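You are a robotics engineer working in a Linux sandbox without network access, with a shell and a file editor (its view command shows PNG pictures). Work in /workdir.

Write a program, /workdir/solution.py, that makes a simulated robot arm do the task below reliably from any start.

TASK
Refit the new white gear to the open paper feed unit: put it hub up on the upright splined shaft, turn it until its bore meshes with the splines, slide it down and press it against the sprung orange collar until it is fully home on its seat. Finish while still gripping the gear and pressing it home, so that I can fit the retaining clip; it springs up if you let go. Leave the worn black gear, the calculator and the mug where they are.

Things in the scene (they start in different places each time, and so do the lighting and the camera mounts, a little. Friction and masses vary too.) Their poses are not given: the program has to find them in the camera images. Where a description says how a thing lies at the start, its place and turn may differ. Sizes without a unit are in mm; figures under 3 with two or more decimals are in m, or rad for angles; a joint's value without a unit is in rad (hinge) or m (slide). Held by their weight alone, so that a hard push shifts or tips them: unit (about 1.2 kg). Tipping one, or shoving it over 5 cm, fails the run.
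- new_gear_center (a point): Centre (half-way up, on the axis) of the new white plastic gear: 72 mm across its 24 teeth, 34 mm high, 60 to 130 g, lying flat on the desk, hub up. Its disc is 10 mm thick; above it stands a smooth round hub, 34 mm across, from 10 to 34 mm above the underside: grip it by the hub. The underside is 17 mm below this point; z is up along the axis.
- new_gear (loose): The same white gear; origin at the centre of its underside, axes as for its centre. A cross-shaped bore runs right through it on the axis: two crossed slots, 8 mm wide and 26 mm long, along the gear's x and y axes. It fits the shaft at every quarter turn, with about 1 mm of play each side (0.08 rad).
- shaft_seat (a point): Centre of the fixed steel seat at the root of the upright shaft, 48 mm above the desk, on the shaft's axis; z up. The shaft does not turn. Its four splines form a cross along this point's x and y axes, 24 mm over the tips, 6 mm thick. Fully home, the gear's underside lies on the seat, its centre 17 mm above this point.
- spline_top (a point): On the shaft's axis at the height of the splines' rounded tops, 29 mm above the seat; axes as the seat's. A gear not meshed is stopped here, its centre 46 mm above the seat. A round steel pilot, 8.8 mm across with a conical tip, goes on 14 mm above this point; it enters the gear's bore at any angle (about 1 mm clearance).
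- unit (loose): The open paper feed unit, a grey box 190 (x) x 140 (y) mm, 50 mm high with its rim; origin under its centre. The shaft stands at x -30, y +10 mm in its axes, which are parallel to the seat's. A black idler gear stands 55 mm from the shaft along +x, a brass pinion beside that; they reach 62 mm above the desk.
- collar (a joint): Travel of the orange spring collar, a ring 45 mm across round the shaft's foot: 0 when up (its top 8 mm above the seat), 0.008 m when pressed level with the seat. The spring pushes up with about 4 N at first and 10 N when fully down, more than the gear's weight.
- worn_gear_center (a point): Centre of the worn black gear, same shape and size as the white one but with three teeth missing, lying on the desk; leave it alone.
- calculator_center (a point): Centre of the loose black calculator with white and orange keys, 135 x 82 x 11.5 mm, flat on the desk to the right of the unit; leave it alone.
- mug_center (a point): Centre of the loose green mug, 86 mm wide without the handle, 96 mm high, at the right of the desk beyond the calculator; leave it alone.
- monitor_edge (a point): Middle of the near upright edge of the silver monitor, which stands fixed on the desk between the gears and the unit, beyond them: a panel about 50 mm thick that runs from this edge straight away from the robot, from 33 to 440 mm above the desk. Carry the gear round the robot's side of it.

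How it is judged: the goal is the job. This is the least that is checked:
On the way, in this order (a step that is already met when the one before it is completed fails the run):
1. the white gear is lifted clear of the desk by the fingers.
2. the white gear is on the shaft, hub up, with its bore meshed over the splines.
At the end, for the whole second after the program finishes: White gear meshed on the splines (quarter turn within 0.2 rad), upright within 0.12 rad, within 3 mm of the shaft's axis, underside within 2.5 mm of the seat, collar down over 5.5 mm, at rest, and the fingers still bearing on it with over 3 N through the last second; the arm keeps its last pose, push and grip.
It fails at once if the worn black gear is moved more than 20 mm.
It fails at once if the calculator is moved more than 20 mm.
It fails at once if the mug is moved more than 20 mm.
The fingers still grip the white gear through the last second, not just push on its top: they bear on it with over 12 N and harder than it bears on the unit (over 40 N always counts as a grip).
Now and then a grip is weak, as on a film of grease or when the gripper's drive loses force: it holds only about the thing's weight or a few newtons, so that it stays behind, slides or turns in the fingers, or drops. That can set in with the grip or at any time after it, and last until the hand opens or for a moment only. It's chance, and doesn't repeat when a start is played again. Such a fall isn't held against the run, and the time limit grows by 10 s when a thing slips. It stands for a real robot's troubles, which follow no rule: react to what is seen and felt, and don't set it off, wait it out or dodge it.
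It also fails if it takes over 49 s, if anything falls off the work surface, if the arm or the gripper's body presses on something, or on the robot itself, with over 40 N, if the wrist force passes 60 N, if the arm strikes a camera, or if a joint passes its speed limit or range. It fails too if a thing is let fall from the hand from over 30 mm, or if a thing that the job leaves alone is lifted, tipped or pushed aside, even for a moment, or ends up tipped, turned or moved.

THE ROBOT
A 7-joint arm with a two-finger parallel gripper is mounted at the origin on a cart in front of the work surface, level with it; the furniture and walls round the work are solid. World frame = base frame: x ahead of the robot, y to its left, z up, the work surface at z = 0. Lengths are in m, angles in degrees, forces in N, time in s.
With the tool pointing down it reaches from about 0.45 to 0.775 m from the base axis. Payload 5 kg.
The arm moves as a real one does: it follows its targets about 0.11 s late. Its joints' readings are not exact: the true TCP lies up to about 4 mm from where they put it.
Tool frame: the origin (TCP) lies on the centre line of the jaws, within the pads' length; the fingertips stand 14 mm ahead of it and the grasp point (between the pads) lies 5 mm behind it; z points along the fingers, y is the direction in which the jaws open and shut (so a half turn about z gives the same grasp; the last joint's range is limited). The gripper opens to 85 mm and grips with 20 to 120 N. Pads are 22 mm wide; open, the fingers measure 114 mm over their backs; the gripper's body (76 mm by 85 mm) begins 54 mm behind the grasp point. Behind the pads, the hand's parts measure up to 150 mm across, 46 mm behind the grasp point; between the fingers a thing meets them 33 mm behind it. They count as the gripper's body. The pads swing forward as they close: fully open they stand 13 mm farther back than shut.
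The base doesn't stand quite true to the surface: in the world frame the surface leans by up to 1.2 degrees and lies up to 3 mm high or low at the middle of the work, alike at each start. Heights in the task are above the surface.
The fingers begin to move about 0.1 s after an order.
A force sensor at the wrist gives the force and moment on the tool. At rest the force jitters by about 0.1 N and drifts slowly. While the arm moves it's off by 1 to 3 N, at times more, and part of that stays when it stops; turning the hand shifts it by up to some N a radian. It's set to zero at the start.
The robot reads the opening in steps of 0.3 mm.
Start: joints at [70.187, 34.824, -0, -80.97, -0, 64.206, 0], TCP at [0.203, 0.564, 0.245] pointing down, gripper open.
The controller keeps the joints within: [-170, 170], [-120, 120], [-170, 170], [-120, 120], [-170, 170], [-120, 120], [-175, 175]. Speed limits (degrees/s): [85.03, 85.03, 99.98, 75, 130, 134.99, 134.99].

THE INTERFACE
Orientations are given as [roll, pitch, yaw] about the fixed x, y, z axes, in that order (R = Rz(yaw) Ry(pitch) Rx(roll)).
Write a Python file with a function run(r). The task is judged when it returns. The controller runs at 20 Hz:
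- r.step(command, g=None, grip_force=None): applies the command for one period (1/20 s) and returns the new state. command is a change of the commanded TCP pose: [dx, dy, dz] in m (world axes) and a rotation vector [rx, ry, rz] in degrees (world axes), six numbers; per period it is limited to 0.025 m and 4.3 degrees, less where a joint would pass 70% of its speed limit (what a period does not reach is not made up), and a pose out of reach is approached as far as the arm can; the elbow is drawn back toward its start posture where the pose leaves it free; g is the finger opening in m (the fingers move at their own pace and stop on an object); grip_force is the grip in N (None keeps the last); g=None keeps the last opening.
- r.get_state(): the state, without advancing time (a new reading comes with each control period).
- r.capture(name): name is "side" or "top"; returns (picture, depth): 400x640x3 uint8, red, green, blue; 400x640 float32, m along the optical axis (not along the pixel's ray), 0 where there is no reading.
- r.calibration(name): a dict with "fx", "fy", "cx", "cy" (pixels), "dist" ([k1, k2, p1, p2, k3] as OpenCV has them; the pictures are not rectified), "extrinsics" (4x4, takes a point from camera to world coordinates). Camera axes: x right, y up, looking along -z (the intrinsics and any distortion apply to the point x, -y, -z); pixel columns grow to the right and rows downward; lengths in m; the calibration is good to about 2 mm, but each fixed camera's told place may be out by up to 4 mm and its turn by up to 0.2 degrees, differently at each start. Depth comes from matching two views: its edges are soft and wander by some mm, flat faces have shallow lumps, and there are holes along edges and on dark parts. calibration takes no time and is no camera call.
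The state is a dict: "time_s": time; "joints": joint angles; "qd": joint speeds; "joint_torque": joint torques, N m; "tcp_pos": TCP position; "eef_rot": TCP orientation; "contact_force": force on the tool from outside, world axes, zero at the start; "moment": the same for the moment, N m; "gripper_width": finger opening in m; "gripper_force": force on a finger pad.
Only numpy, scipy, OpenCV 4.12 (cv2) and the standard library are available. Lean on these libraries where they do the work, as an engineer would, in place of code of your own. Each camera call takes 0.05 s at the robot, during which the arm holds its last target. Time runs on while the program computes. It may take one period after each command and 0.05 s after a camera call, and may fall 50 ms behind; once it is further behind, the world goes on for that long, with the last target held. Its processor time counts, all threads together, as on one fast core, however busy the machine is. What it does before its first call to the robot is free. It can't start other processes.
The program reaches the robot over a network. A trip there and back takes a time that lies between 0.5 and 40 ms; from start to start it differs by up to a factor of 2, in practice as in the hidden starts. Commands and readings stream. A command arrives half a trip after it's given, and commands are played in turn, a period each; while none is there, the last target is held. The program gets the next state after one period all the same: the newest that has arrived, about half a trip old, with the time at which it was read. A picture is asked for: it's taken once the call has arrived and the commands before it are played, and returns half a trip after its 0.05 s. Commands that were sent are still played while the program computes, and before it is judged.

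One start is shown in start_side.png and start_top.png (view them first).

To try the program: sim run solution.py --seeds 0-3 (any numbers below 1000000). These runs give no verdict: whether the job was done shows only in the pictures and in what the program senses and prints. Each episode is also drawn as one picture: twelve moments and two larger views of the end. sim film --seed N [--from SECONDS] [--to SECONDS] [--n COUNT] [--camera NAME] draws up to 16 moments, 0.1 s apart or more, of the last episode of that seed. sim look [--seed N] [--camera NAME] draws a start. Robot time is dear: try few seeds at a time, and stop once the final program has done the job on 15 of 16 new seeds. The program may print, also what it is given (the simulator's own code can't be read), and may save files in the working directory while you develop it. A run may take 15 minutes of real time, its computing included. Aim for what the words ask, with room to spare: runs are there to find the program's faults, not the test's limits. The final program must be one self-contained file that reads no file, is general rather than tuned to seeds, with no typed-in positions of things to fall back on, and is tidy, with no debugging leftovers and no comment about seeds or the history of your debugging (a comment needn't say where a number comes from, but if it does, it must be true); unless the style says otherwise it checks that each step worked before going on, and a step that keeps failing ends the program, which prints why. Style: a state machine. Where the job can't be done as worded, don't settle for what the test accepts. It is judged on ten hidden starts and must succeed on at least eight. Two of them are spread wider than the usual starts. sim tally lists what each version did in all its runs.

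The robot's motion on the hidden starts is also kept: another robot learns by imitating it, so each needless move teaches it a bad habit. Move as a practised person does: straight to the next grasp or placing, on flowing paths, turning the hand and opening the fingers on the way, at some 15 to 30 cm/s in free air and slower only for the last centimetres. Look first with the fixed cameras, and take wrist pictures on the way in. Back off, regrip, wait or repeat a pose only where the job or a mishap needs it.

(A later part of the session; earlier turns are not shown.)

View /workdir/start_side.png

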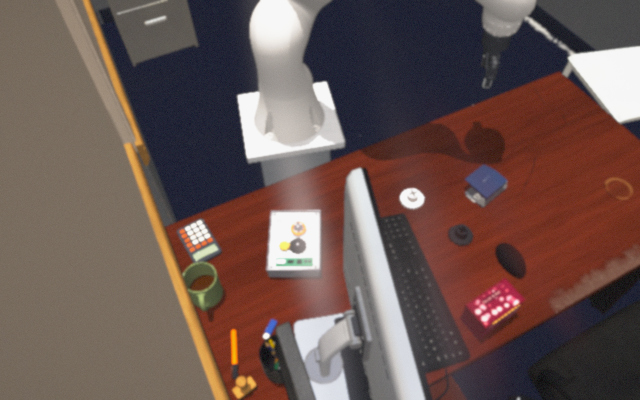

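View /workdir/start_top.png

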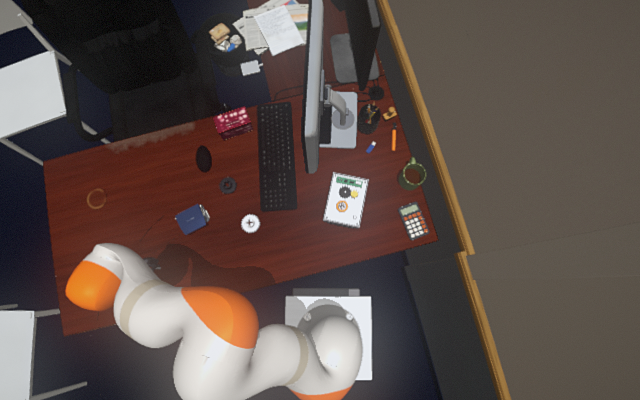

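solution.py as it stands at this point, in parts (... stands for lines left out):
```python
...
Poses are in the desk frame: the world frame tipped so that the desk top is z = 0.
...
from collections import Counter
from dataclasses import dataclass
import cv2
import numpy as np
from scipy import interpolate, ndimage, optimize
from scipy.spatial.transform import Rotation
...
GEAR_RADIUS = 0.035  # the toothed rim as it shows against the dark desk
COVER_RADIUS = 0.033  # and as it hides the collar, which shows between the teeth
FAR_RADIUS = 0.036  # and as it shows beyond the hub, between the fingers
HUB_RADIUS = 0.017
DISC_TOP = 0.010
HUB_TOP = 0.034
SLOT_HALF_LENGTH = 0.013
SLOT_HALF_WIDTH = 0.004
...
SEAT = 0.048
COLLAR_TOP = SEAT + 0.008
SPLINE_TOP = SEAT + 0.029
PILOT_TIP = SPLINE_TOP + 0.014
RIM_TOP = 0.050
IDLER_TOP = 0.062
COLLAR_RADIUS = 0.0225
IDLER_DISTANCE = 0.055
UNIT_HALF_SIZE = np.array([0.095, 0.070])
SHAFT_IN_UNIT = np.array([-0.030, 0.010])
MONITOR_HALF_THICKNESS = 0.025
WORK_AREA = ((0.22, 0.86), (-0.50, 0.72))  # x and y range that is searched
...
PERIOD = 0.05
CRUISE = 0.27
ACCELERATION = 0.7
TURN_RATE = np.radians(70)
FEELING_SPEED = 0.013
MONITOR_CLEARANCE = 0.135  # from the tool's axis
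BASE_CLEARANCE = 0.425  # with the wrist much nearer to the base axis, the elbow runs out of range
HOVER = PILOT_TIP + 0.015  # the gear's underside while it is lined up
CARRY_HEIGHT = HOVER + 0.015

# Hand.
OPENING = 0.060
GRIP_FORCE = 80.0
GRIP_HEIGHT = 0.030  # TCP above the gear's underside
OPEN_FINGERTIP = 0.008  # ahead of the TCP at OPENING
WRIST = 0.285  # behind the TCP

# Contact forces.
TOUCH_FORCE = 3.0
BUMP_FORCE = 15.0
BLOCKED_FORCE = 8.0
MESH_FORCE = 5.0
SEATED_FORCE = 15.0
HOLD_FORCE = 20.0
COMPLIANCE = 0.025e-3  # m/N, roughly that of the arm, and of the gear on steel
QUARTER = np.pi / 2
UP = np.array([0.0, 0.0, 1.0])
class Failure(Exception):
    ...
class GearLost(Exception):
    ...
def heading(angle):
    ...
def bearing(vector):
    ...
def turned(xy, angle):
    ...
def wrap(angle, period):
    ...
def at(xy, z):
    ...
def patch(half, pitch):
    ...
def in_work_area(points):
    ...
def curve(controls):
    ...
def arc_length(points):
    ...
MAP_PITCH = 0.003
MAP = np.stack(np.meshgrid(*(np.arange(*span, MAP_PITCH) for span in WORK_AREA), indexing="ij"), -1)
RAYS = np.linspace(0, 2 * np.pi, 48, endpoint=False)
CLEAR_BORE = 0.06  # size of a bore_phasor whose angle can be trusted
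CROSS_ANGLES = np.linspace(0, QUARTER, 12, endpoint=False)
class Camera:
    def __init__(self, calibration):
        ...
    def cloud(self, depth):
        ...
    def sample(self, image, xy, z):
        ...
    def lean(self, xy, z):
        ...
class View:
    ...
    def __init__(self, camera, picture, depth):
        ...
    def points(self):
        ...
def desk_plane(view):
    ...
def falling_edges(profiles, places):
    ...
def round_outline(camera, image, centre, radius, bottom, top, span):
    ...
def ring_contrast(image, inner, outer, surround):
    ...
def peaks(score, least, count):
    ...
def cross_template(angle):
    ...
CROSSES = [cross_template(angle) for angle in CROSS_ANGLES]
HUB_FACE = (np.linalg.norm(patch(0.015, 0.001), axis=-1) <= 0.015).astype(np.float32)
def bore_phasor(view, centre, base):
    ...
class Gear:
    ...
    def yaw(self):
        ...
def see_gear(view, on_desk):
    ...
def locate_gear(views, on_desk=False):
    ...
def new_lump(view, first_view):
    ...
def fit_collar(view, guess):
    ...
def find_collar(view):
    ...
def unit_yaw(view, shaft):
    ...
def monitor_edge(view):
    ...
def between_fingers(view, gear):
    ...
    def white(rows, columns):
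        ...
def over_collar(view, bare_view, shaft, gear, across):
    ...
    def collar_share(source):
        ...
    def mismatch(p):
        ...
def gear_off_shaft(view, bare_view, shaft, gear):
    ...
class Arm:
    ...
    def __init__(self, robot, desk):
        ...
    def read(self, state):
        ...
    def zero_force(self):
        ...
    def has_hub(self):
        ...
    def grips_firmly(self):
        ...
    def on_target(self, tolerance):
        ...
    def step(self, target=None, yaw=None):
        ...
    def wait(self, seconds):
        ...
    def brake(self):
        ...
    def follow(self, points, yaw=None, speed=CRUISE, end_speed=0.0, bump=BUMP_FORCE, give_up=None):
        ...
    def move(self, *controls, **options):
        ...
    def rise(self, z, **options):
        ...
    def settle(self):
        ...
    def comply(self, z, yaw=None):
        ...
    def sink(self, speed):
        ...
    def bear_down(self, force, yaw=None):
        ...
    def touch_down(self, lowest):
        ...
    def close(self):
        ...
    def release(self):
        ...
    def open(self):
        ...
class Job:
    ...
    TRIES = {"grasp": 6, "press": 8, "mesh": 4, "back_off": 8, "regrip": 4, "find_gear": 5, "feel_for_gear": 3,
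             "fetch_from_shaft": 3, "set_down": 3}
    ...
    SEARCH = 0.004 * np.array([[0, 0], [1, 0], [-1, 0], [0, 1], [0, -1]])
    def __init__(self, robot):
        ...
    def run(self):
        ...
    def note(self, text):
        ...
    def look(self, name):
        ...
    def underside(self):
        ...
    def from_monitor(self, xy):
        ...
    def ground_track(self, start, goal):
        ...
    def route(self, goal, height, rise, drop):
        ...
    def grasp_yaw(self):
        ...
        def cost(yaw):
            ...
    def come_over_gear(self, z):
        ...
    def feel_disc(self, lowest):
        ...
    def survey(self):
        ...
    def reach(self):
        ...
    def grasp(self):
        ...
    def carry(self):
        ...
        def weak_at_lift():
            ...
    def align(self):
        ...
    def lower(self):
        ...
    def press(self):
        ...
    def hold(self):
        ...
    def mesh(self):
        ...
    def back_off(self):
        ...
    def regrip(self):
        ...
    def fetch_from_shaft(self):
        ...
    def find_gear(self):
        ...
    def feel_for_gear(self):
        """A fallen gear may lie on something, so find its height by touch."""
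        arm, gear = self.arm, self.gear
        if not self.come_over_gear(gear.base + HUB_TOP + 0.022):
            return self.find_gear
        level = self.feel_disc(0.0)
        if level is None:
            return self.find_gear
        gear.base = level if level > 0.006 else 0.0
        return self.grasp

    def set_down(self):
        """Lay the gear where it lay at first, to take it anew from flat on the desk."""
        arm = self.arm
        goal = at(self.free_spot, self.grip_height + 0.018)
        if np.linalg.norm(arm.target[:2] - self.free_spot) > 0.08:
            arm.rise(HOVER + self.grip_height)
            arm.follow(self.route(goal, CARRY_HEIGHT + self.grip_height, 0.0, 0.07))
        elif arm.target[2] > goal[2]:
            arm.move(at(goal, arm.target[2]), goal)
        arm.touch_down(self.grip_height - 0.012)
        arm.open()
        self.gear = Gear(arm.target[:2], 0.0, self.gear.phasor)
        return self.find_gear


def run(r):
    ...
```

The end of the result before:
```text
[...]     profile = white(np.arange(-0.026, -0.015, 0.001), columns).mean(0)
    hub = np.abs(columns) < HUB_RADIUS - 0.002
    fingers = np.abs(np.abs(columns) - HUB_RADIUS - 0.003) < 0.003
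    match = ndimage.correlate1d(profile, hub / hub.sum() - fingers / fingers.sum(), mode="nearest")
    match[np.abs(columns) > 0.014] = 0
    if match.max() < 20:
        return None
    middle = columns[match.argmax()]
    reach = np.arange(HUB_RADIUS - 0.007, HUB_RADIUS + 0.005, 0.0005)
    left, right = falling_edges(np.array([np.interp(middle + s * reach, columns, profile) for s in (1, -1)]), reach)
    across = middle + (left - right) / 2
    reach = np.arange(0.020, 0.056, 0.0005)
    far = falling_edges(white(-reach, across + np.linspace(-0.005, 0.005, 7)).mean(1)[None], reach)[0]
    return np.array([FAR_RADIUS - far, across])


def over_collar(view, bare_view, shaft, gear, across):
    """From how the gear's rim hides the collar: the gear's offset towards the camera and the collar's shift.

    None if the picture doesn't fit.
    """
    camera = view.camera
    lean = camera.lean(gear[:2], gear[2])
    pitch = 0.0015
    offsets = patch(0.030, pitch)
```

```bash
cd /workdir; wc -l solution.py; grep -c "^def \|    def " solution.py; python3 - <<'E'
import pickle,glob,numpy as np
for f in sorted(glob.glob('data/r*.pkl')):
    d=pickle.load(open(f,'rb')); L=d['log']; o=[]
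    for i in range(1,len(L)):
        if L[i]['tag']=='grasp' and L[i-1]['tag']!='grasp':
            o.append((round(L[i]['target'][2]*1e3,1),round(max(l['contact_force'][2] for l in L[i:i+10])-L[i]['contact_force'][2],1)))
    print(f,[(float(a),float(b)) for a,b in o])
E
```

```text
1002 solution.py
85
data/r408_-95.pkl [(30.0, 28.7)]
data/r412_-106.pkl [(29.0, 29.9)]
data/r448_-72.pkl [(29.0, 19.4)]
data/r449_18.pkl [(29.0, 23.4), (29.0, 23.2)]
data/r451_-132.pkl [(29.0, 12.5)]
data/r452_-65.pkl [(30.0, 25.3)]
data/r453_-84.pkl [(30.0, 23.6), (30.0, 21.0)]
data/r462_-18.pkl [(30.0, 25.8)]
data/r462_-69.pkl [(30.0, 16.3), (35.0, 16.0)]
data/r489_-79.pkl [(30.0, 23.6)]
data/r502_-37.pkl [(30.0, 18.7)]
data/r549_-32.pkl [(29.0, 25.2), (29.0, 29.6)]
```

```bash
cd /workdir; python3 - <<'E'
s=open('solution.py').read()
def rep(a,b):
    global s
    assert s.count(a)==1,a
    s=s.replace(a,b)
rep("GRIP_HEIGHT = 0.030 ","GRIP_HEIGHT = 0.033 ")
rep("OPEN_FINGERTIP = 0.008 ","OPEN_FINGERTIP = 0.009 ")
rep("        arm, gear = self.arm, self.gear\n","        gear = self.gear\n")
rep("""        arm.touch_down(self.grip_height - 0.012)""","""        arm.touch_down(self.grip_height - 0.015)""")
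open('solution.py','w').write(s)
E
python3 -m pyflakes solution.py; sim run solution.py --seeds 100-107
```

```text
seed 100: ran (14.52 s, 0.05 s of it while the program computed)
  peaks (forces smoothed over 0.04 s; joint_speed as a share of its limit): {'wrist_N': 39.0, 'joint_speed': 0.38}
  printed:
     8.27 s: the grip has gone weak (30 N)
    13.22 s: done: the gear is home, pressed with 24 N and gripped with 81 N
seed 101: ran (11.88 s, 0.06 s of it while the program computed)
  peaks (forces smoothed over 0.04 s; joint_speed as a share of its limit): {'wrist_N': 25.79, 'joint_speed': 0.42}
  printed:
    10.57 s: done: the gear is home, pressed with 22 N and gripped with 81 N
seed 102: ran (11.52 s, 0.05 s of it while the program computed)
  peaks (forces smoothed over 0.04 s; joint_speed as a share of its limit): {'wrist_N': 26.41, 'joint_speed': 0.49}
  printed:
    10.22 s: done: the gear is home, pressed with 21 N and gripped with 81 N
seed 103: ran (11.38 s, 0.06 s of it while the program computed)
  peaks (forces smoothed over 0.04 s; joint_speed as a share of its limit): {'wrist_N': 29.18, 'joint_speed': 0.45}
  printed:
    10.07 s: done: the gear is home, pressed with 22 N and gripped with 81 N
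seed 104: ran (11.08 s, 0.05 s of it while the program computed)
  peaks (forces smoothed over 0.04 s; joint_speed as a share of its limit): {'wrist_N': 25.72, 'joint_speed': 0.41}
  printed:
     9.78 s: done: the gear is home, pressed with 19 N and gripped with 81 N
seed 105: ran (11.43 s, 0.05 s of it while the program computed)
  peaks (forces smoothed over 0.04 s; joint_speed as a share of its limit): {'wrist_N': 22.09, 'joint_speed': 0.4}
  printed:
    10.12 s: done: the gear is home, pressed with 20 N and gripped with 81 N
seed 106: ran (10.68 s, 0.05 s of it while the program computed)
  peaks (forces smoothed over 0.04 s; joint_speed as a share of its limit): {'wrist_N': 25.28, 'joint_speed': 0.46}
  printed:
     9.38 s: done: the gear is home, pressed with 22 N and gripped with 83 N
seed 107: ran (11.59 s, 0.05 s of it while the program computed)
  peaks (forces smoothed over 0.04 s; joint_speed as a share of its limit): {'wrist_N': 27.97, 'joint_speed': 0.48}
  printed:
    10.28 s: done: the gear is home, pressed with 23 N and gripped with 81 N
seed 100 drawn, picture: /workdir/pics/film_40_100.png
seed 101 drawn, picture: /workdir/pics/film_40_101.png
seed 102 drawn, picture: /workdir/pics/film_40_102.png
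seed 103 drawn, picture: /workdir/pics/film_40_103.png
seed 104 drawn, picture: /workdir/pics/film_40_104.png
seed 105 drawn, picture: /workdir/pics/film_40_105.png
seed 106 drawn, picture: /workdir/pics/film_40_106.png
seed 107 drawn, picture: /workdir/pics/film_40_107.png
8 run
```

```bash
cd /workdir; sim run solution.py --seeds 108-115 | grep -v drawn; cat > ends.py <<'E'
import cv2,numpy as np,glob,sys,os
T=[]
for s in range(int(sys.argv[1]),int(sys.argv[2])+1):
    im=cv2.imread(max(glob.glob(f'pics/film_*_{s}.png'),key=os.path.getmtime))[675:,600:]
    h=cv2.cvtColor(im,cv2.COLOR_BGR2HSV); m=((h[...,0]>60)&(h[...,0]<85)&(h[...,1]>70)&(h[...,2]>60)).astype('f4'); m[:200]=0; m[:,:190]=0; m[:,340:]=0
    y,x=np.unravel_index(cv2.blur(m,(25,15)).argmax(),m.shape)
    c=cv2.resize(np.clip(im[y-95:y+15,x-50:x+60]*1.3,0,255).astype('u1'),None,fx=4,fy=4,interpolation=cv2.INTER_CUBIC); cv2.putText(c,str(s),(5,25),0,.8,(0,255,255),2); T.append(c)
cv2.imwrite('v.png',np.vstack([np.hstack(T[i:i+4]) for i in range(0,len(T),4)]))
E
python3 ends.py 100 115
```

View /workdir/v.png

```text
seed 108: ran (19.37 s, 0.07 s of it while the program computed)
  peaks (forces smoothed over 0.04 s; joint_speed as a share of its limit): {'wrist_N': 45.21, 'joint_speed': 0.35}
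  printed:
     3.03 s: the grip has gone weak
    18.07 s: done: the gear is home, pressed with 24 N and gripped with 82 N
seed 109: ran (11.24 s, 0.06 s of it while the program computed)
  peaks (forces smoothed over 0.04 s; joint_speed as a share of its limit): {'wrist_N': 30.64, 'joint_speed': 0.46}
  printed:
     9.93 s: done: the gear is home, pressed with 18 N and gripped with 81 N
seed 110: ran (20.87 s, 0.05 s of it while the program computed)
  peaks (forces smoothed over 0.04 s; joint_speed as a share of its limit): {'wrist_N': 33.24, 'joint_speed': 0.36}
  printed:
     7.83 s: the gear is stopped 26.8 mm above the seat
     9.59 s: the gear is stopped 39.9 mm above the seat
    11.40 s: the gear is stopped 39.1 mm above the seat
    14.21 s: the gear is stopped 26.8 mm above the seat
    19.57 s: done: the gear is home, pressed with 24 N and gripped with 83 N
seed 111: ran (11.33 s, 0.06 s of it while the program computed)
  peaks (forces smoothed over 0.04 s; joint_speed as a share of its limit): {'wrist_N': 25.84, 'joint_speed': 0.44}
  printed:
    10.03 s: done: the gear is home, pressed with 19 N and gripped with 81 N
seed 112: ran (11.44 s, 0.05 s of it while the program computed)
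  peaks (forces smoothed over 0.04 s; joint_speed as a share of its limit): {'wrist_N': 25.52, 'joint_speed': 0.33}
  printed:
    10.13 s: done: the gear is home, pressed with 21 N and gripped with 81 N
seed 113: ran (10.93 s, 0.05 s of it while the program computed)
  peaks (forces smoothed over 0.04 s; joint_speed as a share of its limit): {'wrist_N': 28.53, 'joint_speed': 0.35}
  printed:
     9.62 s: done: the gear is home, pressed with 23 N and gripped with 81 N
seed 114: ran (11.17 s, 0.05 s of it while the program computed)
  peaks (forces smoothed over 0.04 s; joint_speed as a share of its limit): {'wrist_N': 28.01, 'joint_speed': 0.42}
  printed:
     9.87 s: done: the gear is home, pressed with 23 N and gripped with 81 N
seed 115: ran (11.13 s, 0.05 s of it while the program computed)
  peaks (forces smoothed over 0.04 s; joint_speed as a share of its limit): {'wrist_N': 27.78, 'joint_speed': 0.35}
  printed:
     9.82 s: done: the gear is home, pressed with 22 N and gripped with 81 N
8 run
```

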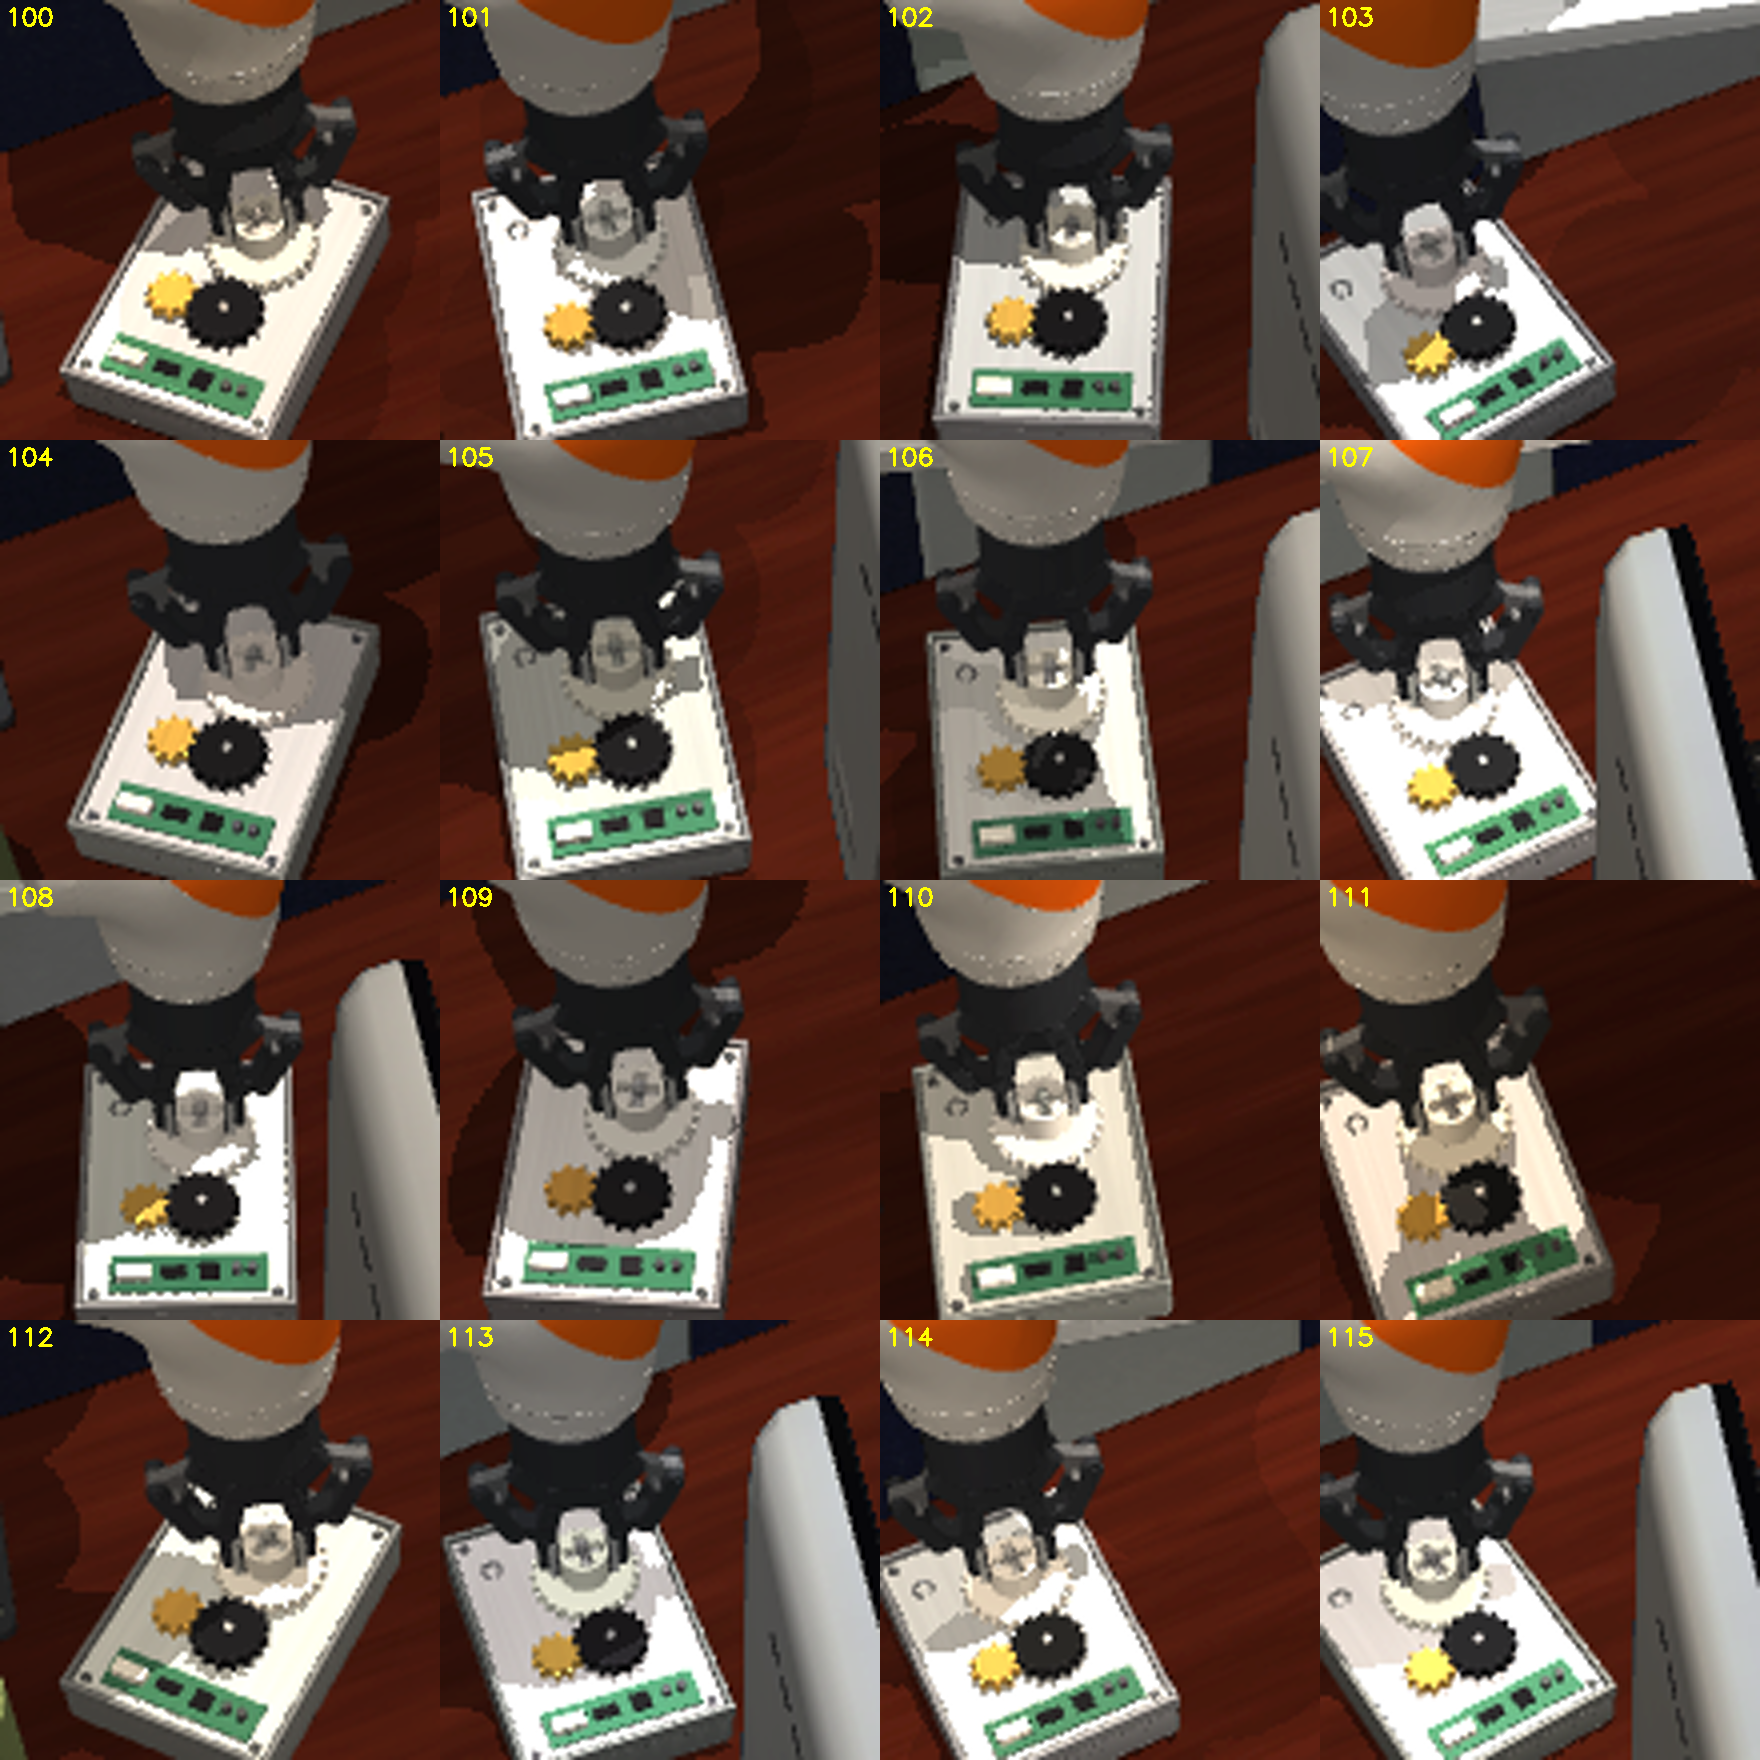

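```bash
cd /workdir; for t in 5.6 7.8 9.5 11.3 14.2 16; do sim film --seed 110 --from $t --to $(python3 -c "print($t+0.1)") --n 1 --camera side; done; sim film --seed 108 --from 2.6 --to 9.5 --n 16 --camera side; sim tally | tail -8; python3 - <<'E'
import cv2,numpy as np,glob,os
F=sorted(glob.glob('pics/part_*_110.png'),key=os.path.getmtime)
T=[cv2.resize(np.clip(cv2.imread(f)[195:305,195:305]*1.3,0,255).astype('u1'),None,fx=5,fy=5,interpolation=cv2.INTER_CUBIC) for f in F]
cv2.imwrite('v.png',np.vstack([np.hstack(T[:3]),np.hstack(T[3:6])]))
E
```

View /workdir/v.png

```text
picture: /workdir/pics/part_3_110.png
picture: /workdir/pics/part_4_110.png
picture: /workdir/pics/part_5_110.png
picture: /workdir/pics/part_6_110.png
picture: /workdir/pics/part_7_110.png
picture: /workdir/pics/part_8_110.png
picture: /workdir/pics/part_9_108.png
version 1, grab.py: 4 runs, on seeds 0-3; peak wrist force 0 N, highest fall 0 mm, largest shift of a thing to be left alone 0 mm
version 2, explore.py: 3 runs, on seeds 0-2; peak wrist force 43 N, highest fall 0 mm, largest shift of a thing to be left alone 0 mm
version 3, dev.py: 4 runs, on seeds 0-3; peak wrist force 32 N, highest fall 0 mm, largest shift of a thing to be left alone 0 mm
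version 4, dev.py: 8 runs, on seeds 4-11; peak wrist force 30 N, highest fall 0 mm, largest shift of a thing to be left alone 0 mm
version 5, dev.py: 6 runs, on seeds 0-2,6-7,9; peak wrist force 66 N, highest fall 98 mm, largest shift of a thing to be left alone 0 mm
version 6, dev.py: 7 runs, on seeds 1,4-5,7,9-11; peak wrist force 35 N, highest fall 74 mm, largest shift of a thing to be left alone 0 mm
version 7, solution.py as it stands: 16 runs, on seeds 100-115; peak wrist force 45 N, highest fall 2 mm, largest shift of a thing to be left alone 0 mm
```

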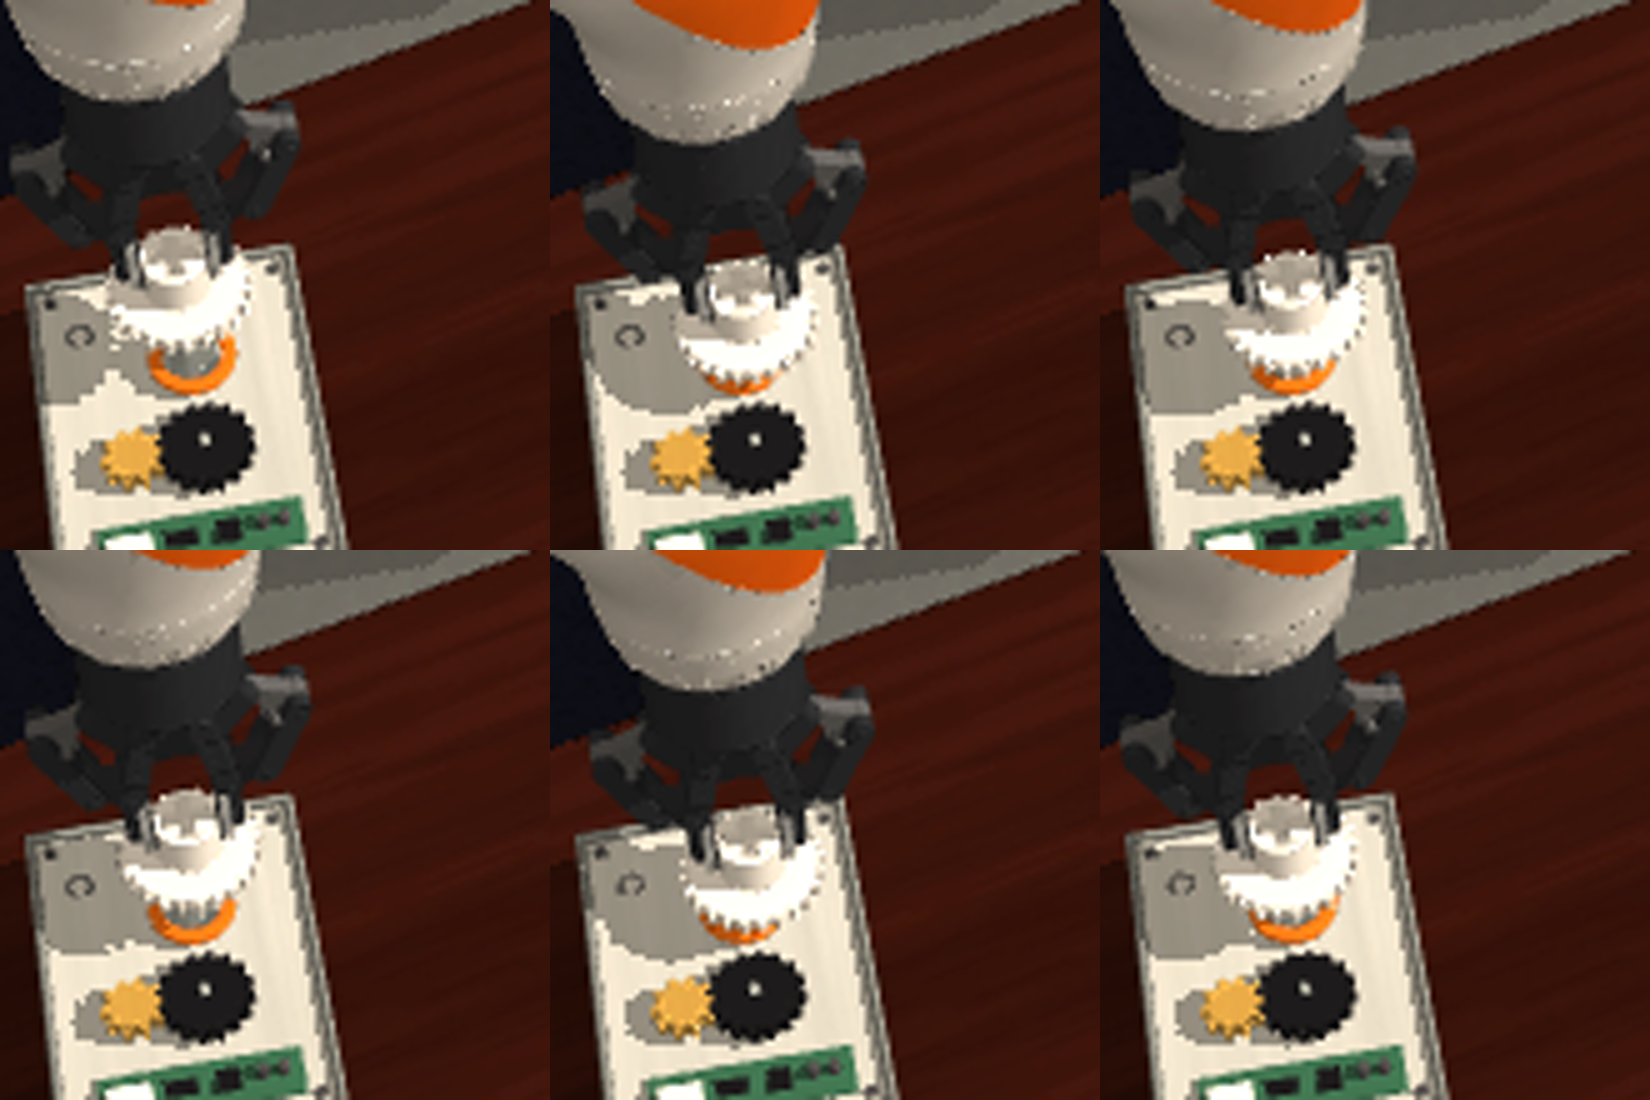

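```bash
cd /workdir; rm -rf data __pycache__ v.png dev.py dev_tail.py h1.py explore.py explore_tail.py grab.py percep.py plane.py pl.py lg.py ends.py t[1-4].py v[3-5].py viz.py viz2.py; ls; grep -n -i "seed\|open(\|debug" solution.py | grep -v "arm.open\|def open"; sim tally | tail -1
```

```text
pics
solution.py
start_side.png
start_top.png
version 7, solution.py as it stands: 16 runs, on seeds 100-115; peak wrist force 45 N, highest fall 2 mm, largest shift of a thing to be left alone 0 mm
```

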